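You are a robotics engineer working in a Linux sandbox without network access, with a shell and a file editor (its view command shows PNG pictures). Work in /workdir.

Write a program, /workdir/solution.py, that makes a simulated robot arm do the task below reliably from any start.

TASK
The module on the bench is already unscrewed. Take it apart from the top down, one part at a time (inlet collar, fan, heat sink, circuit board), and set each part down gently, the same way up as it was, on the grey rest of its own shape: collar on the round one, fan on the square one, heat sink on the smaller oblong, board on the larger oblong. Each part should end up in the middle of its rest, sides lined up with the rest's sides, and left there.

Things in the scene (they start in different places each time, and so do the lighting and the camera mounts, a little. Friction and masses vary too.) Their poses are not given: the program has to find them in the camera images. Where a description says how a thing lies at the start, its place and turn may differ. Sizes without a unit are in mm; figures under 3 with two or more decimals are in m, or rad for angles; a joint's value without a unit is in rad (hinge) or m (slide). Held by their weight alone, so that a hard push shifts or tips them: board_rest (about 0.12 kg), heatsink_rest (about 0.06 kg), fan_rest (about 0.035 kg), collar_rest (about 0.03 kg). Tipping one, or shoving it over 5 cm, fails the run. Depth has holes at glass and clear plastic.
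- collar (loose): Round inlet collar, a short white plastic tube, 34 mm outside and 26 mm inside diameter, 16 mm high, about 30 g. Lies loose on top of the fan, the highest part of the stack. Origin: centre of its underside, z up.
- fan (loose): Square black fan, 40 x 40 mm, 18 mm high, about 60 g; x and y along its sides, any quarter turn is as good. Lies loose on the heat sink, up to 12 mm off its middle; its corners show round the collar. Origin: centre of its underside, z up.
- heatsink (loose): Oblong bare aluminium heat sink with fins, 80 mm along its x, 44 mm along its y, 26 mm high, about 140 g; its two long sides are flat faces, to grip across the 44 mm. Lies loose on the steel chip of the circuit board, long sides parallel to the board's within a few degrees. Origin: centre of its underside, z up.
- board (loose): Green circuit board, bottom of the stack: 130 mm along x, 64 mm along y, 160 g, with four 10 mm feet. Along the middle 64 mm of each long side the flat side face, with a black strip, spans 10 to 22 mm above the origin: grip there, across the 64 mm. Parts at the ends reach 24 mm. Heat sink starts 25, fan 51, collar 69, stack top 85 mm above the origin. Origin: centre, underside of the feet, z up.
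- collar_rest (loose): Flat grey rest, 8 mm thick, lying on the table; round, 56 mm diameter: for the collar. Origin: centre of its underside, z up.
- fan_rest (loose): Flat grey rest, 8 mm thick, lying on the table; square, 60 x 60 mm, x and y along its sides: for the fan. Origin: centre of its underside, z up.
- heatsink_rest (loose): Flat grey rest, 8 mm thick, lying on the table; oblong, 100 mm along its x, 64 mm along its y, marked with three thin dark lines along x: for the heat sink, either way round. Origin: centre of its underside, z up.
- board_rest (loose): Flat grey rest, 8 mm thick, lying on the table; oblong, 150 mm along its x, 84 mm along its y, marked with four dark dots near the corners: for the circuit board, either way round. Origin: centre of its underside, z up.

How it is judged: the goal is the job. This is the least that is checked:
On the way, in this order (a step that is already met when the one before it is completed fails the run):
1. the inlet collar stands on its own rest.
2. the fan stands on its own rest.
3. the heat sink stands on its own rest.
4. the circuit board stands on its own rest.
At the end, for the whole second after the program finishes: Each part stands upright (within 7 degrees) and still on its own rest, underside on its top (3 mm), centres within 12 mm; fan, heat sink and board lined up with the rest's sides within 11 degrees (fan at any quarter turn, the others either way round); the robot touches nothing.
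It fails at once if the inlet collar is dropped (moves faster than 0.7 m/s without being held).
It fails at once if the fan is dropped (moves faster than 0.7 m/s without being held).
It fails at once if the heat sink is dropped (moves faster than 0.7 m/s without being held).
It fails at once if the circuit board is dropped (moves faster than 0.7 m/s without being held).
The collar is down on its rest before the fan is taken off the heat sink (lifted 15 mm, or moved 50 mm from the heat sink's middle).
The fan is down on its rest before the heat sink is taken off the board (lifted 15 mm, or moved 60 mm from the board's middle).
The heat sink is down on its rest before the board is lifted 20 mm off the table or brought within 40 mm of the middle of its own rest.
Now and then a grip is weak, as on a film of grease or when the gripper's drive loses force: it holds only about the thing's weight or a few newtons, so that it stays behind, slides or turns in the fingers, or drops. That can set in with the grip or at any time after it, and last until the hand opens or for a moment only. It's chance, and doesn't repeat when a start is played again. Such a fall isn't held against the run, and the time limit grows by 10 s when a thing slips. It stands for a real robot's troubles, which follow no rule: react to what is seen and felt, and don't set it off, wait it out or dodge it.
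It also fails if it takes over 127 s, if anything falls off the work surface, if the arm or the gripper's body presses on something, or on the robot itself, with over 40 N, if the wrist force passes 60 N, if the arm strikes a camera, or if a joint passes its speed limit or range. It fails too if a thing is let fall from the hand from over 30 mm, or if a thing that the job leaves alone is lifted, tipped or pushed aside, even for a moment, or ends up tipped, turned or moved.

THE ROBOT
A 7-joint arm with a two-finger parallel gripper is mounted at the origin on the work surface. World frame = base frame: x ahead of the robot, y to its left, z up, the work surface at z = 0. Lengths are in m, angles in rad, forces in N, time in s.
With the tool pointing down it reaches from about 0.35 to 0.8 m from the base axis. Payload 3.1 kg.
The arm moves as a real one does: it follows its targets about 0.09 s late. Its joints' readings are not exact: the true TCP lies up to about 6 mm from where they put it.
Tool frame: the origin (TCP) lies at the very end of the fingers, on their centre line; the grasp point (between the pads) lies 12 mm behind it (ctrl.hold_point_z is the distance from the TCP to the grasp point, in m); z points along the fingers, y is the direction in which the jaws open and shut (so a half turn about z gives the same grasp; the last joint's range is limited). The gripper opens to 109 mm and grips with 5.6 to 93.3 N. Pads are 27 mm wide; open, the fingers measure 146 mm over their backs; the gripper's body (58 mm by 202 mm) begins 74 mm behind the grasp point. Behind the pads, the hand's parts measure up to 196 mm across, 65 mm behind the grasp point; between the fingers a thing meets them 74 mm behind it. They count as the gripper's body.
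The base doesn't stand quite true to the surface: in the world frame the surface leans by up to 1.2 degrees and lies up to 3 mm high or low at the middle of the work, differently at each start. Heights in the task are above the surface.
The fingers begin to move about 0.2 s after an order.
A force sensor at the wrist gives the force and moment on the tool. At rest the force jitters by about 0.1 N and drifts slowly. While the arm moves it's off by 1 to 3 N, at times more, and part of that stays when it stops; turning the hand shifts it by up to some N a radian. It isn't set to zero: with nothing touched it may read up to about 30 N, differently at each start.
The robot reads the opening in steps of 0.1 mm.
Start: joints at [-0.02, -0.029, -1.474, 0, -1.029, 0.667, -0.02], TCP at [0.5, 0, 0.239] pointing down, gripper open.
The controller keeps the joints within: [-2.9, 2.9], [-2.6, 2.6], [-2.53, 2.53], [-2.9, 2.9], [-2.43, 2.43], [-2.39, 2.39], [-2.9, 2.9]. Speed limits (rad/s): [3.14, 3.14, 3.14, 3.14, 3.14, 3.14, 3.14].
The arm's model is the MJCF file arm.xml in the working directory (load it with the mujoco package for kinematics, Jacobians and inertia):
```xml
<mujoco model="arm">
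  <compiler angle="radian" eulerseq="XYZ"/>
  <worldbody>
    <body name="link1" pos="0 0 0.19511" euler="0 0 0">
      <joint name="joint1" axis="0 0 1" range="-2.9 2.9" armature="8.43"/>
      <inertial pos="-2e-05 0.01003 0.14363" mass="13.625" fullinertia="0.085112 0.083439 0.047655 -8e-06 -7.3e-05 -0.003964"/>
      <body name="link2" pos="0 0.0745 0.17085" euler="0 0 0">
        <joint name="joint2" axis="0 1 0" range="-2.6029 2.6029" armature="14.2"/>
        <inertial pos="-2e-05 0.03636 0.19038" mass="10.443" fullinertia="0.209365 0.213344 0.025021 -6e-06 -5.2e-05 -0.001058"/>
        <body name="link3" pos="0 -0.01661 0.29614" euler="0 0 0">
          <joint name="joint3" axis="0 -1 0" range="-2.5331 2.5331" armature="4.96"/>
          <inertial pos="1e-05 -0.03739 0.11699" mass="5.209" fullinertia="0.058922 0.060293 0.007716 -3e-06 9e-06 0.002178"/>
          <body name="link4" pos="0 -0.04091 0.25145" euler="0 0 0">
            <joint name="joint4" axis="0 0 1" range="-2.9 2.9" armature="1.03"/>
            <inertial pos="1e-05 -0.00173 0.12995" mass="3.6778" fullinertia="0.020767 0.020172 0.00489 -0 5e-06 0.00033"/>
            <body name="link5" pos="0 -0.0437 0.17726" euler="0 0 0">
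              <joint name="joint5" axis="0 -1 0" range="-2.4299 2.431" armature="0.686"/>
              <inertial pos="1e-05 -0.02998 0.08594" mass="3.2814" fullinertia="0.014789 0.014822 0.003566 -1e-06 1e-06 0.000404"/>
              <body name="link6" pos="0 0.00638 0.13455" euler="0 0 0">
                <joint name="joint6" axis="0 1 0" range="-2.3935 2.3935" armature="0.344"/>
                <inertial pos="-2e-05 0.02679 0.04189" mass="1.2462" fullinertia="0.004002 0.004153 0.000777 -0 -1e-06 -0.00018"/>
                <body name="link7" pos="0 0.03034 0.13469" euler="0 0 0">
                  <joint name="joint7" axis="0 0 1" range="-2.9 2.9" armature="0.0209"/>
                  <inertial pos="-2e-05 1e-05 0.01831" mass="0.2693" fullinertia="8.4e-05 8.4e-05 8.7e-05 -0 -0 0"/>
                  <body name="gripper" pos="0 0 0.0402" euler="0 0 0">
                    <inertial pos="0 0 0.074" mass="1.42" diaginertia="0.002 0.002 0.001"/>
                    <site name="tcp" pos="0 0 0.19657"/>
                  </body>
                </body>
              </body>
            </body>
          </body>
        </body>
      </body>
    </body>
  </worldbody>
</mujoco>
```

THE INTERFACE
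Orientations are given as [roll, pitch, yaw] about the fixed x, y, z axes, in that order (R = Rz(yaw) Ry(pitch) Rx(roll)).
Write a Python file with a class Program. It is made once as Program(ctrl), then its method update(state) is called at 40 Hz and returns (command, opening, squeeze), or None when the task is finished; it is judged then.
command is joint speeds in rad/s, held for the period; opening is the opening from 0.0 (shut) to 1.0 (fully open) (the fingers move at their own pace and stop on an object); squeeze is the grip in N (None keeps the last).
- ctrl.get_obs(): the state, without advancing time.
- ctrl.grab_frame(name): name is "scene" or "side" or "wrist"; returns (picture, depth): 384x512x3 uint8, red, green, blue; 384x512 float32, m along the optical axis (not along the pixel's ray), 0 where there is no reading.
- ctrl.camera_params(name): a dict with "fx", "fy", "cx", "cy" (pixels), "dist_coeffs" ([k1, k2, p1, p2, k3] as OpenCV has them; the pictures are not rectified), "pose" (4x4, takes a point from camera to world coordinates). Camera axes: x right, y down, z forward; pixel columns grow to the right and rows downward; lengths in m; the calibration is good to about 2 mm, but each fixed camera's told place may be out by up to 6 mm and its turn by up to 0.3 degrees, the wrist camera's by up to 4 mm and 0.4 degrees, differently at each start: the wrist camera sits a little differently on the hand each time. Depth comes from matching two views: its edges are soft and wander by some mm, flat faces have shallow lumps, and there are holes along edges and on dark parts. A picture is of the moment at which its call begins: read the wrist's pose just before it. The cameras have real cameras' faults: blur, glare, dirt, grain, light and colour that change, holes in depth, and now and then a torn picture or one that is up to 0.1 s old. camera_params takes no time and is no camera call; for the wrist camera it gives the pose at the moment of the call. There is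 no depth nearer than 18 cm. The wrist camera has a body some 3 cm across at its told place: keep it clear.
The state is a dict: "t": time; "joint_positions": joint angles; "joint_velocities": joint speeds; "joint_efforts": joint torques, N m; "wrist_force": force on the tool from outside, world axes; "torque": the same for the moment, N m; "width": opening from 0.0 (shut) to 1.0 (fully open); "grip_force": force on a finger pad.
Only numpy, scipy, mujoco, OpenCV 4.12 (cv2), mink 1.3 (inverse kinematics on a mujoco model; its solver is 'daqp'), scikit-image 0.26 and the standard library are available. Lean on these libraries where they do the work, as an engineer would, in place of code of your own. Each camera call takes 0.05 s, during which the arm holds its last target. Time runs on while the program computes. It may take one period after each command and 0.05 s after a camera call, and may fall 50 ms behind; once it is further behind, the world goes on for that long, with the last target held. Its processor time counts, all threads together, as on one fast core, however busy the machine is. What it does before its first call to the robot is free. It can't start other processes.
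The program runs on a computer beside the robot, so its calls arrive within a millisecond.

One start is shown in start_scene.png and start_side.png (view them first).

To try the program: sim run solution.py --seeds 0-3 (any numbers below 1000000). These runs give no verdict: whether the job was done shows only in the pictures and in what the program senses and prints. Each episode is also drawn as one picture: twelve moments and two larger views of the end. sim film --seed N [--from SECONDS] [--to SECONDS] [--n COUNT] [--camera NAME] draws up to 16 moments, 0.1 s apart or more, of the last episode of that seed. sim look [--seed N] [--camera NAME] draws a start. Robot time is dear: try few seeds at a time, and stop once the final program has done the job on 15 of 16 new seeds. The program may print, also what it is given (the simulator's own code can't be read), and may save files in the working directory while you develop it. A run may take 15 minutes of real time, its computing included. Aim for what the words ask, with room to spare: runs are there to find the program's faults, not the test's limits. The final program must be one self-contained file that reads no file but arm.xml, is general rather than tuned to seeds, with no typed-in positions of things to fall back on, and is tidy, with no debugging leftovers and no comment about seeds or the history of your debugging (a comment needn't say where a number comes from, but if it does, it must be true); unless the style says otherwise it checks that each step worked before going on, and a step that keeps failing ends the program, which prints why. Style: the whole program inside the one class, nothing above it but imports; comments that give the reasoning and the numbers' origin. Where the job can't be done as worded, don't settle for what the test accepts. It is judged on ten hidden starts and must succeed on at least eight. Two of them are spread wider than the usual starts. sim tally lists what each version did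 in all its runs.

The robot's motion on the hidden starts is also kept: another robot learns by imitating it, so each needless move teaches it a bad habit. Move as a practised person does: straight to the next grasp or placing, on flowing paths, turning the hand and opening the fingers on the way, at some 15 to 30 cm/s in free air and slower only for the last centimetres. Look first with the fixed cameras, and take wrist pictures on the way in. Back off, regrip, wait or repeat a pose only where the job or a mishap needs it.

```bash
cd /workdir; ls -la; cat arm.xml | head -5; sim --help; nproc; python -V
```

View /workdir/start_scene.png

View /workdir/start_side.png

```text
total 412
drwxr-xr-x  3 agent agent   4096 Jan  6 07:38 .
drwxr-xr-x 23 root  root    4096 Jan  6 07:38 ..
-rw-r--r--  1 agent agent   2431 Jan  1  1970 arm.xml
drwxr-xr-x  2 agent agent   4096 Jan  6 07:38 pics
-rw-r--r--  1 agent agent 196703 Jan  1  1970 start_scene.png
-rw-r--r--  1 agent agent 200742 Jan  1  1970 start_side.png
<mujoco model="arm">
  <compiler angle="radian" eulerseq="XYZ"/>
  <worldbody>
    <body name="link1" pos="0 0 0.19511" euler="0 0 0">
      <joint name="joint1" axis="0 0 1" range="-2.9 2.9" armature="8.43"/>
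usage: sim [-h] {run,look,film,tally} ...

positional arguments:
  {run,look,film,tally}

options:
  -h, --help            show this help message and exit
4
Python 3.13.15
```

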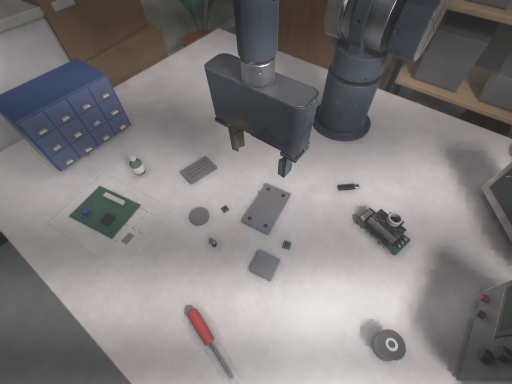

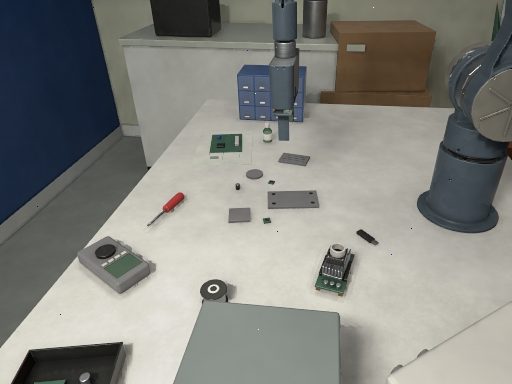

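```bash
cd /workdir; ls pics; for c in run look film tally; do sim $c --help; done; sim tally
```

```text
usage: sim run [-h] [--seeds SEEDS] [--film] program

positional arguments:
  program

options:
  -h, --help     show this help message and exit
  --seeds SEEDS
  --film
usage: sim look [-h] [--seed SEED] [--camera CAMERA]

options:
  -h, --help       show this help message and exit
  --seed SEED
  --camera CAMERA
usage: sim film [-h] [--seed SEED] [--from START] [--to STOP] [--n N]
                [--camera CAMERA]

options:
  -h, --help       show this help message and exit
  --seed SEED
  --from START
  --to STOP
  --n N
  --camera CAMERA
usage: sim tally [-h] [program]

positional arguments:
  program

options:
  -h, --help  show this help message and exit
no runs yet
```

```bash
cd /workdir; mkdir -p data; cat > probe.py <<'E'
import numpy as np, pickle, time, os
class Program:
    def __init__(s, ctrl):
        s.c=ctrl
        print([a for a in dir(ctrl) if not a.startswith('_')], ctrl.hold_point_z)
    def update(s, st):
        d={'st':st}
        for n in ('scene','side','wrist'):
            d[n]=[(s.c.camera_params(n),)+tuple(s.c.grab_frame(n)) for i in range(3)]
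        k=len(os.listdir('/workdir/data'))
        pickle.dump(d,open(f'/workdir/data/p{k}.pkl','wb'))
        print(k,st); print({n:d[n][0][0] for n in ('scene','side','wrist')})
        return None
E
time sim run probe.py --seeds 0; ls data pics
```

```text
seed 0: ran (1.75 s)
  peaks (forces smoothed over 0.04 s; joint_speed as a share of its limit): {'wrist_N': 0.63, 'joint_speed': 0.0}
  printed:
    ['Unreachable', 'camera_params', 'get_obs', 'grab_frame', 'hold_point_z'] 0.0115
    0 {'t': 0.0, 'joint_positions': array([-1.99084959e-02, -2.19597506e-02, -1.48631121e+00,  1.42898336e-03,
           -1.03150638e+00,  6.67097447e-01, -1.99964465e-02]), 'joint_velocities': array([-0.00196963, -0.0064159 ,  0.00452042, -0.00066806,  0.00359626,
            0.0013812 ,  0.00037967]), 'joint_efforts': array([-5.55330383e-01, -4.89781440e+01,  4.93698309e+01, -2.75118148e+00,
            3.58307637e+00, -2.03469180e-02,  7.08439636e-03]), 'wrist_force': array([ 3.11384163,  5.81125568, -9.72278219]), 'torque': array([ 0.28479313, -0.14186362,  0.00478367]), 'grip_force': 0.0, 'width': 0.9997622965807276}
    {'scene': {'fx': 269.36888888888893, 'fy': 269.36888888888893, 'cx': 255.5, 'cy': 191.5, 'dist_coeffs': array([ 0.003 , -0.0001,  0.    ,  0.    ,  0.    ]), 'pose': array([[-0.64613067,  0.64931681, -0.40112697,  0.79400569],
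           [ 0.76305224,  0.56081157, -0.32131241,  0.23236718],
           [ 0.0163231 , -0.51369063, -0.8578202 ,  0.70040431],
           [ 0.        ,  0.        ,  0.        ,  1.        ]])}, 'side': {'fx': 391.36, 'fy': 391.36, 'cx': 280.46, 'cy': 178.45999999999998, 'dist_coeffs': array([0.0271, 0.    , 0.    , 0.    , 0.    ]), 'pose': array([[-0.9916011 , -0.08015769,  0.10149875,  0.39612794],
           [-0.12825572,  0.50832417, -0.85156151,  0.95750889],
           [ 0.01666494, -0.85742713, -0.51433549,  0.65916628],
           [ 0.        ,  0.        ,  0.        ,  1.        ]])}, 'wrist': {'fx': 344.576, 'fy': 345.3333333333333, 'cx': 255.5, 'cy': 191.5, 'dist_coeffs': array([-0.06022,  0.06   ,  0.     ,  0.     ,  0.     ]), 'pose': array([[-4.08915620e-04, -9.61461320e-01, -2.74939927e-01,
             5.70493060e-01],
           [-9.99998254e-01, -1.08227951e-04,  1.86575991e-03,
             1.23288862e-02],
           [-1.82361217e-03,  2.74940210e-01, -9.61459596e-01,
             4.03202157e-01],
           [ 0.00000000e+00,  0.00000000e+00,  0.00000000e+00,
             1.00000000e+00]])}}
1 run
data:
p0.pkl

pics:

real	0m3.377s
user	0m0.016s
sys	0m0.004s
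```

```bash
cd /workdir; sim run probe.py --seeds 1-7 | grep -v '^ ' ; ls data pics; cat > v.py <<'E'
import pickle,cv2,numpy as np,sys
for cam in ('scene','side','wrist'):
    ims=[]
    for k in range(8):
        d=pickle.load(open(f'data/p{k}.pkl','rb'))
        ims.append(d[cam][0][1][...,::-1])
        if cam!='wrist': print(cam,d[cam][0][0]['pose'][:3,3].round(3),d[cam][0][0]['fx'])
    cv2.imwrite(f'{cam}.png',np.vstack([np.hstack(ims[:3]),np.hstack(ims[3:6]),np.hstack(ims[6:]+[ims[0]*0])]))
E
python v.py
```

View /workdir/scene.png

View /workdir/side.png

View /workdir/wrist.png

```text
seed 1: ran (1.75 s)
seed 2: ran (1.75 s)
seed 3: ran (1.75 s)
seed 4: ran (1.75 s)
seed 5: ran (1.75 s)
seed 6: ran (1.75 s)
seed 7: ran (1.75 s)
7 run
data:
p0.pkl
p1.pkl
p2.pkl
p3.pkl
p4.pkl
p5.pkl
p6.pkl
p7.pkl

pics:
scene [0.794 0.232 0.7  ] 269.36888888888893
scene [0.799 0.227 0.687] 269.36888888888893
scene [0.818 0.258 0.68 ] 269.36888888888893
scene [0.807 0.219 0.651] 269.36888888888893
scene [0.811 0.237 0.685] 269.36888888888893
scene [0.782 0.212 0.664] 269.36888888888893
scene [0.805 0.232 0.687] 269.36888888888893
scene [0.8   0.216 0.684] 269.36888888888893
side [0.396 0.958 0.659] 391.36
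side [0.363 0.985 0.647] 391.36
side [0.419 0.954 0.675] 391.36
side [0.406 0.98  0.661] 391.36
side [0.389 0.974 0.695] 391.36
side [0.371 0.95  0.682] 391.36
side [0.406 0.963 0.666] 391.36
side [0.379 0.964 0.682] 391.36
```

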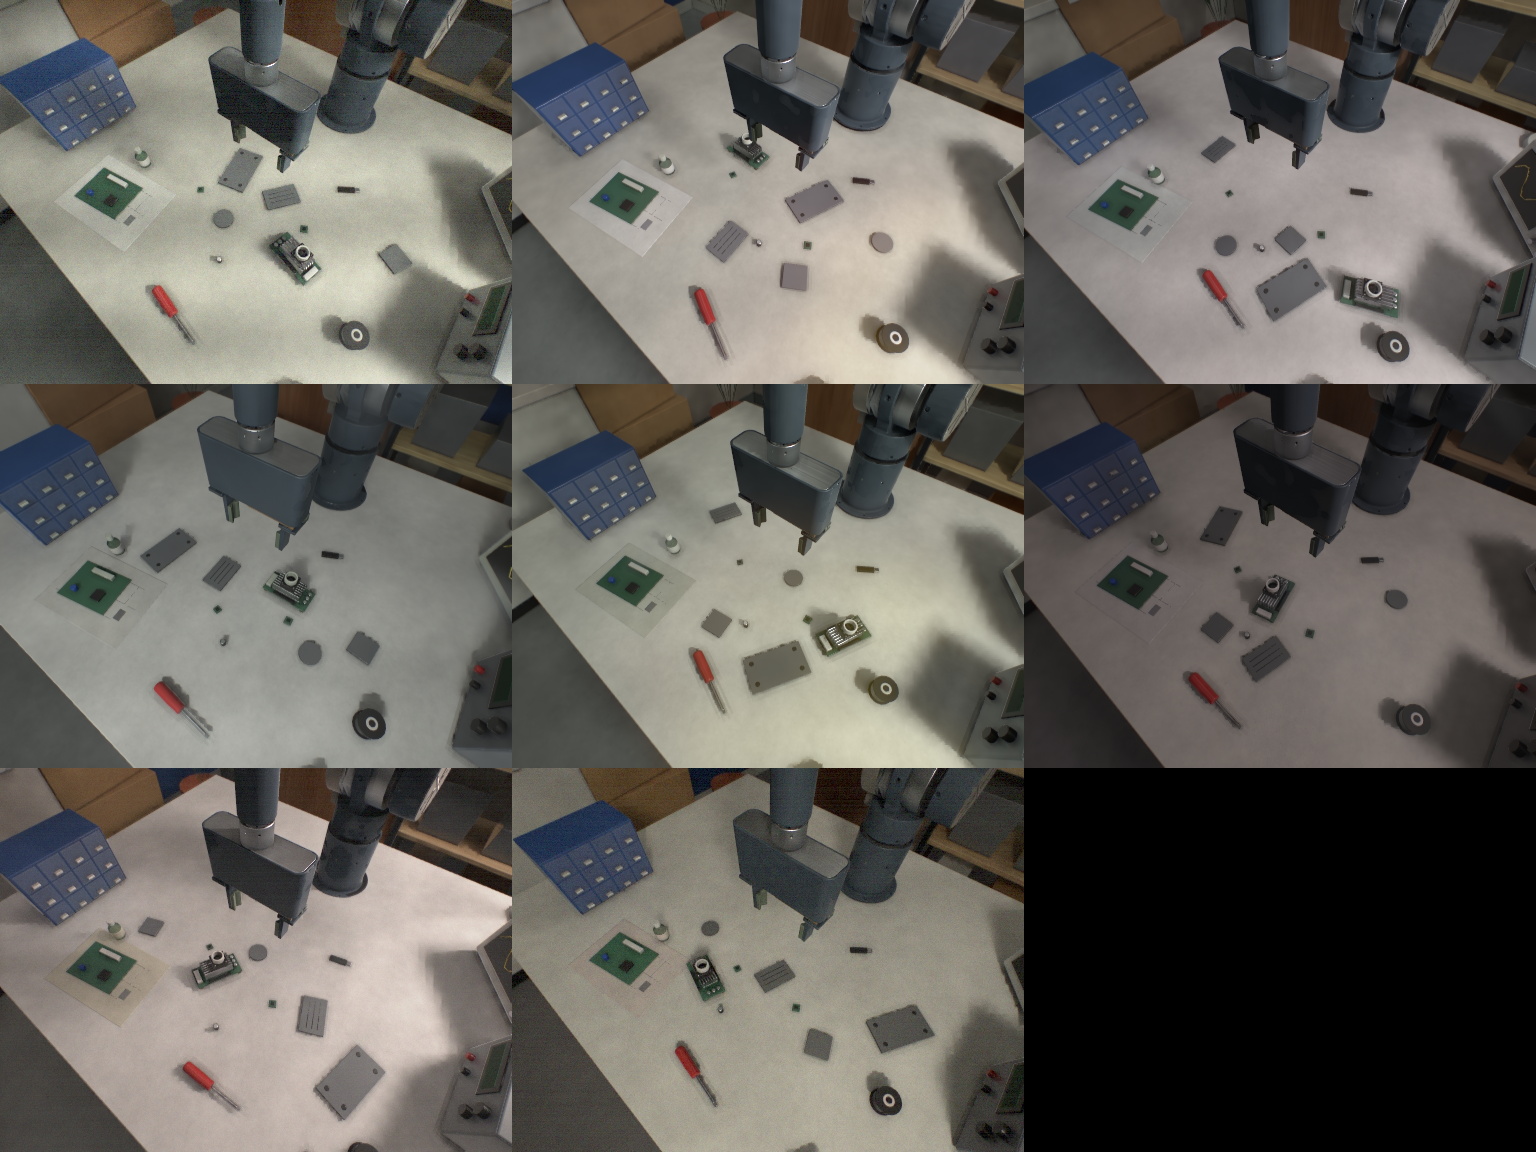

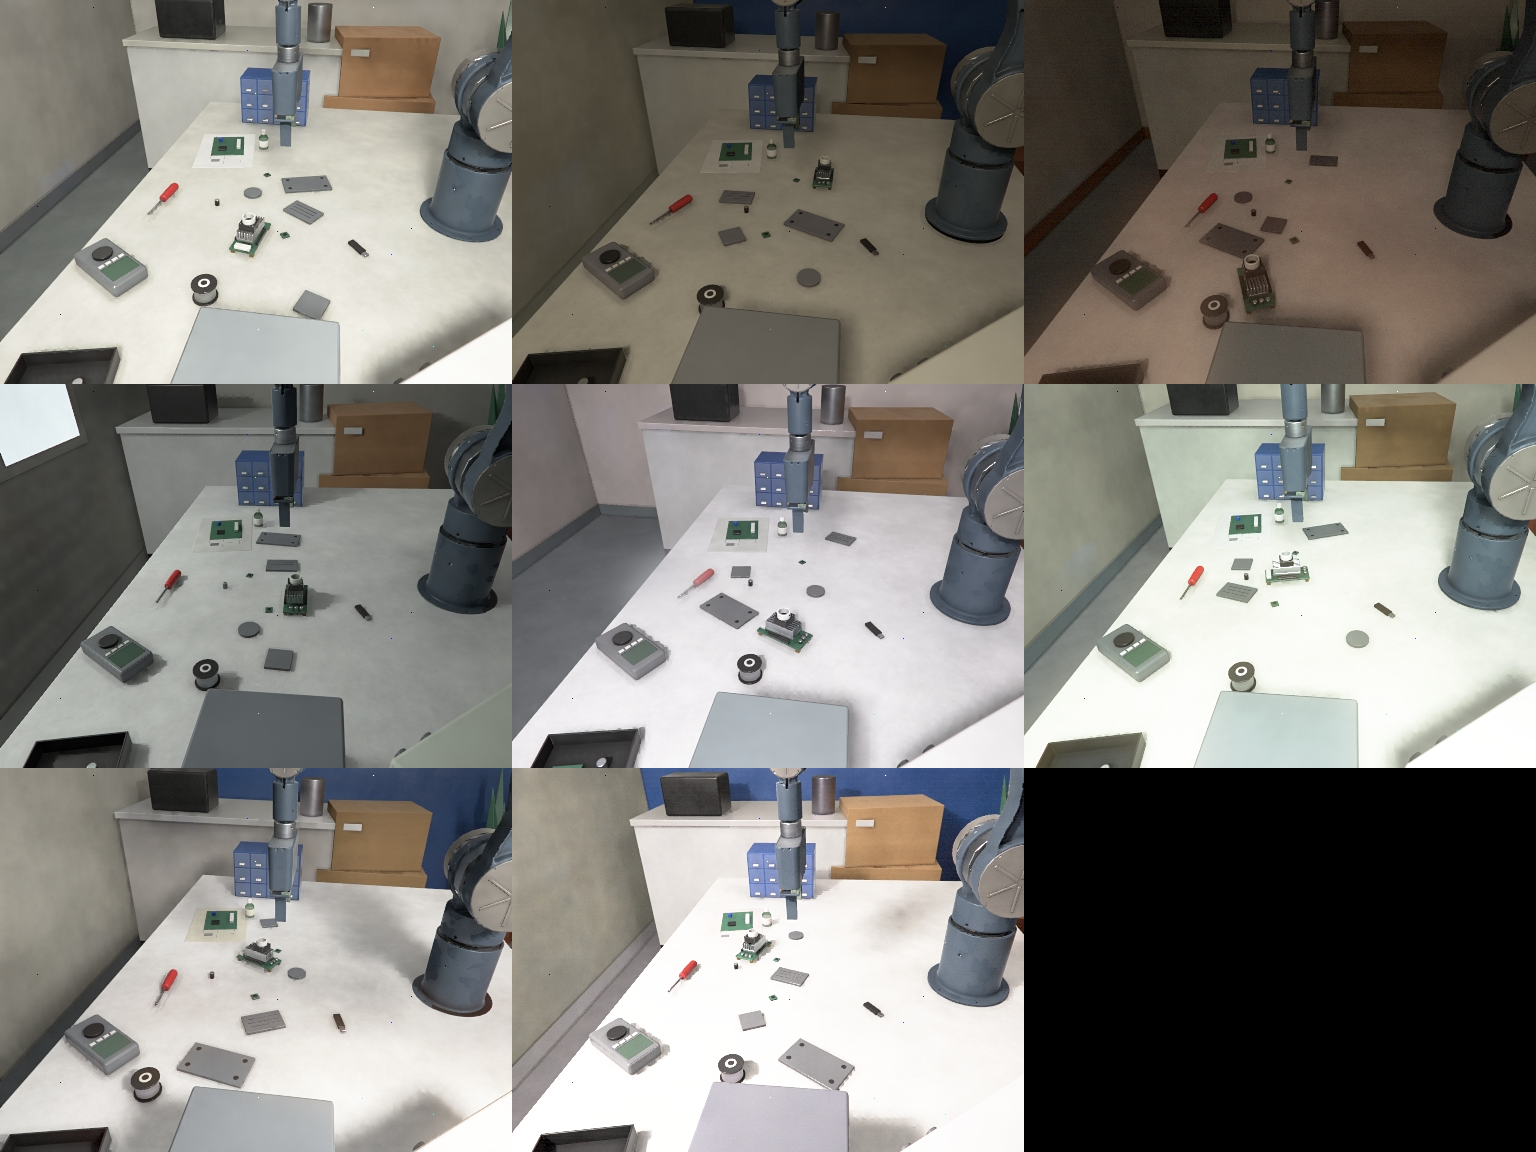

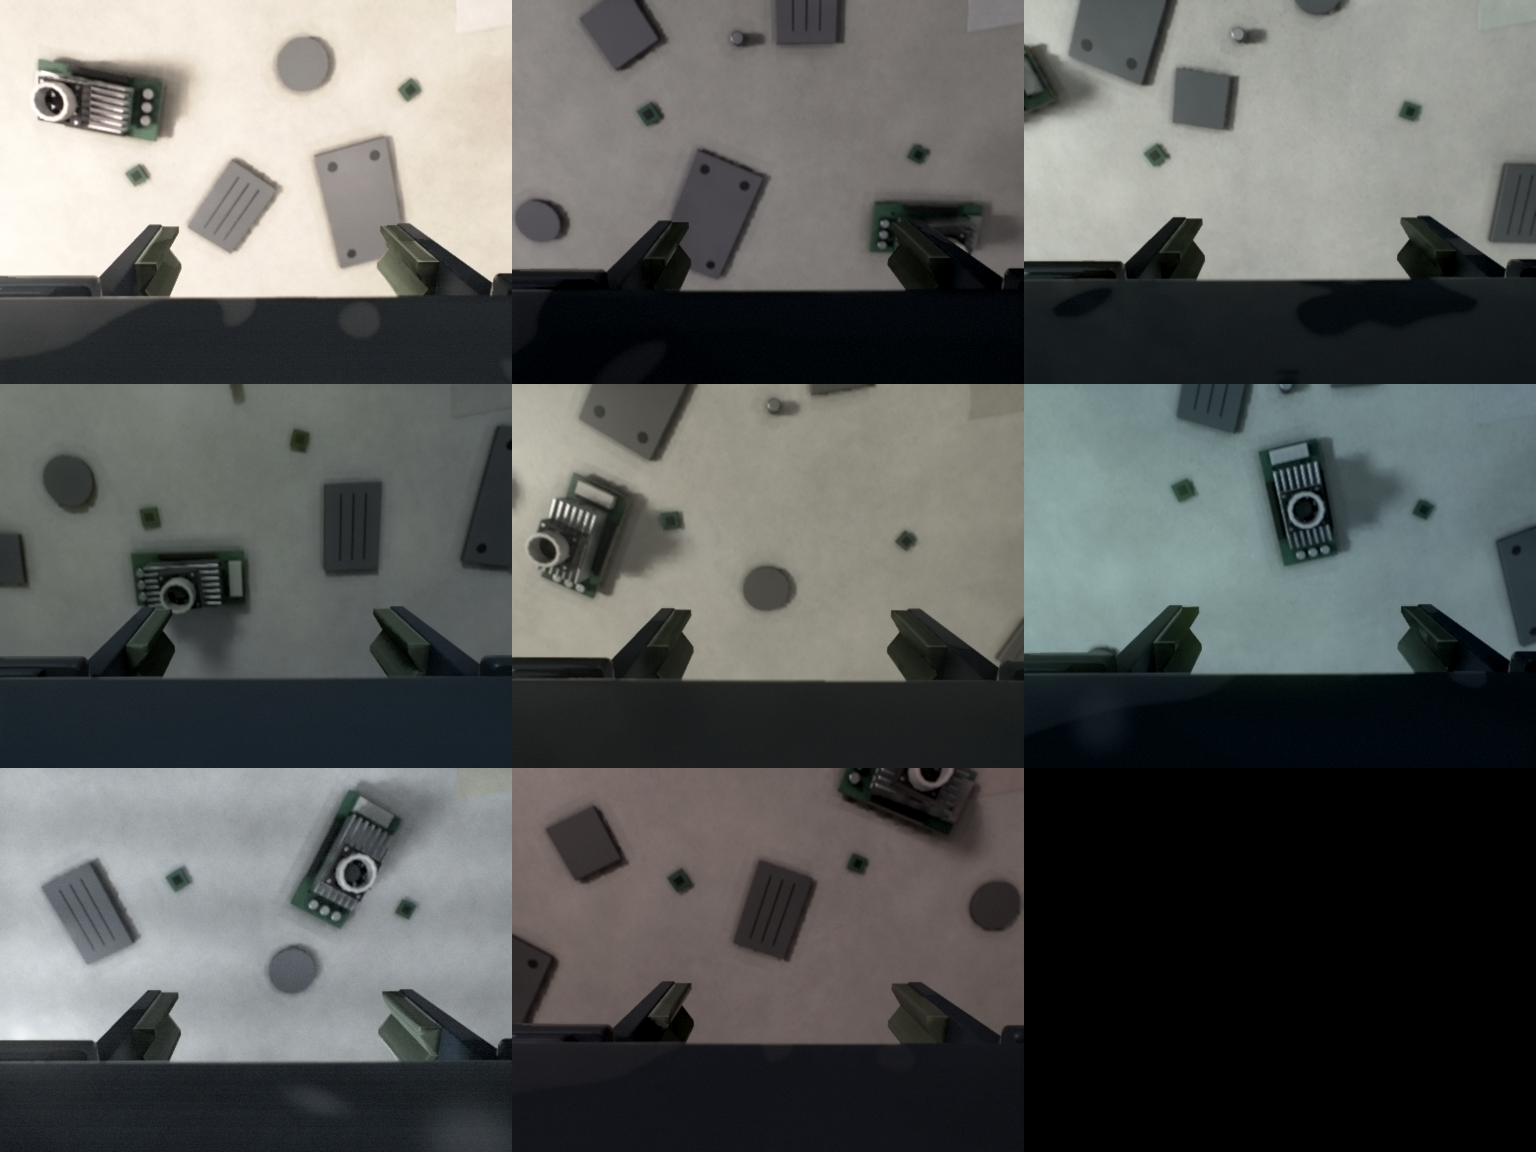

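```bash
cd /workdir; cat > v2.py <<'E'
import pickle,cv2,numpy as np,sys
def cloud(p,dep):
    K=np.array([[p['fx'],0,p['cx']],[0,p['fy'],p['cy']],[0,0,1]])
    uv=np.stack(np.meshgrid(np.arange(512.),np.arange(384.)),-1).reshape(-1,1,2)
    n=cv2.undistortPoints(uv,K,p['dist_coeffs']).reshape(384,512,2)
    P=np.dstack([n,np.ones((384,512))])*dep[...,None]
    return P@p['pose'][:3,:3].T+p['pose'][:3,3]
def plane(P,ok):
    m=ok&(abs(P[...,2])<.03)&(P[...,0]>.25)&(P[...,0]<.8)&(abs(P[...,1])<.4)
    Q=P[m];A=np.c_[Q[:,:2]-[.5,0],np.ones(len(Q))];w=np.ones(len(Q),bool)
    for t in (.01,.005,.003,.003):
        c=np.linalg.lstsq(A[w],Q[w,2],rcond=None)[0];r=Q[:,2]-A@c;w=abs(r)<t
    return c,r[abs(r)<.006].std()
if __name__=='__main__':
  rows=[]
  for k in range(8):
    d=pickle.load(open(f'data/p{k}.pkl','rb'));row=[]
    for cam in ('scene','side','wrist'):
        p,im,dep=d[cam][0]
        P=cloud(p,dep);c,s=plane(P,dep>0);print(k,cam,c.round(4),round(s,4))
        h=P[...,2]-(P[...,0]-.5)*c[0]-P[...,1]*c[1]-c[2]
        v=cv2.applyColorMap(np.uint8(np.clip(np.sqrt(np.clip(h+.004,0,1)/.1),0,1)*255),cv2.COLORMAP_TURBO);v[dep==0]=0
        row.append(v)
    rows.append(np.hstack(row))
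  cv2.imwrite('a.png',np.vstack([rows[i] for i in (0,1,2,5)]))
E
python v2.py
```

View /workdir/a.png

```text
0 scene [-0.0053  0.014   0.0078] 0.002
0 side [-0.0056  0.0135 -0.0012] 0.002
0 wrist [0.0035 0.0138 0.0067] 0.0012
1 scene [ 0.0207  0.0034 -0.0053] 0.0019
1 side [0.0203 0.     0.0005] 0.002
1 wrist [0.023  0.0059 0.0021] 0.0011
2 scene [-0.0142 -0.0032  0.0065] 0.002
2 side [-0.0135 -0.0017 -0.0019] 0.002
2 wrist [-0.0085 -0.0051  0.0028] 0.0011
3 scene [-0.0161  0.001  -0.0018] 0.0019
3 side [-0.0193 -0.0019 -0.0034] 0.002
3 wrist [-0.0137 -0.0024  0.0027] 0.0011
4 scene [ 0.0044  0.0182 -0.0042] 0.002
4 side [ 0.0084  0.0169 -0.0048] 0.002
4 wrist [0.009  0.0078 0.0022] 0.001
5 scene [ 0.0065  0.0164 -0.0008] 0.0018
5 side [0.0097 0.0152 0.0019] 0.002
5 wrist [0.0106 0.012  0.0068] 0.001
6 scene [-0.0123  0.0029  0.0053] 0.0019
6 side [-0.0097  0.0023  0.0024] 0.002
6 wrist [-0.0111  0.0028  0.0083] 0.001
7 scene [-0.0033  0.0149 -0.0007] 0.0019
7 side [ 0.0002  0.0212 -0.0028] 0.0021
7 wrist [0.0053 0.0137 0.0015] 0.0011
```

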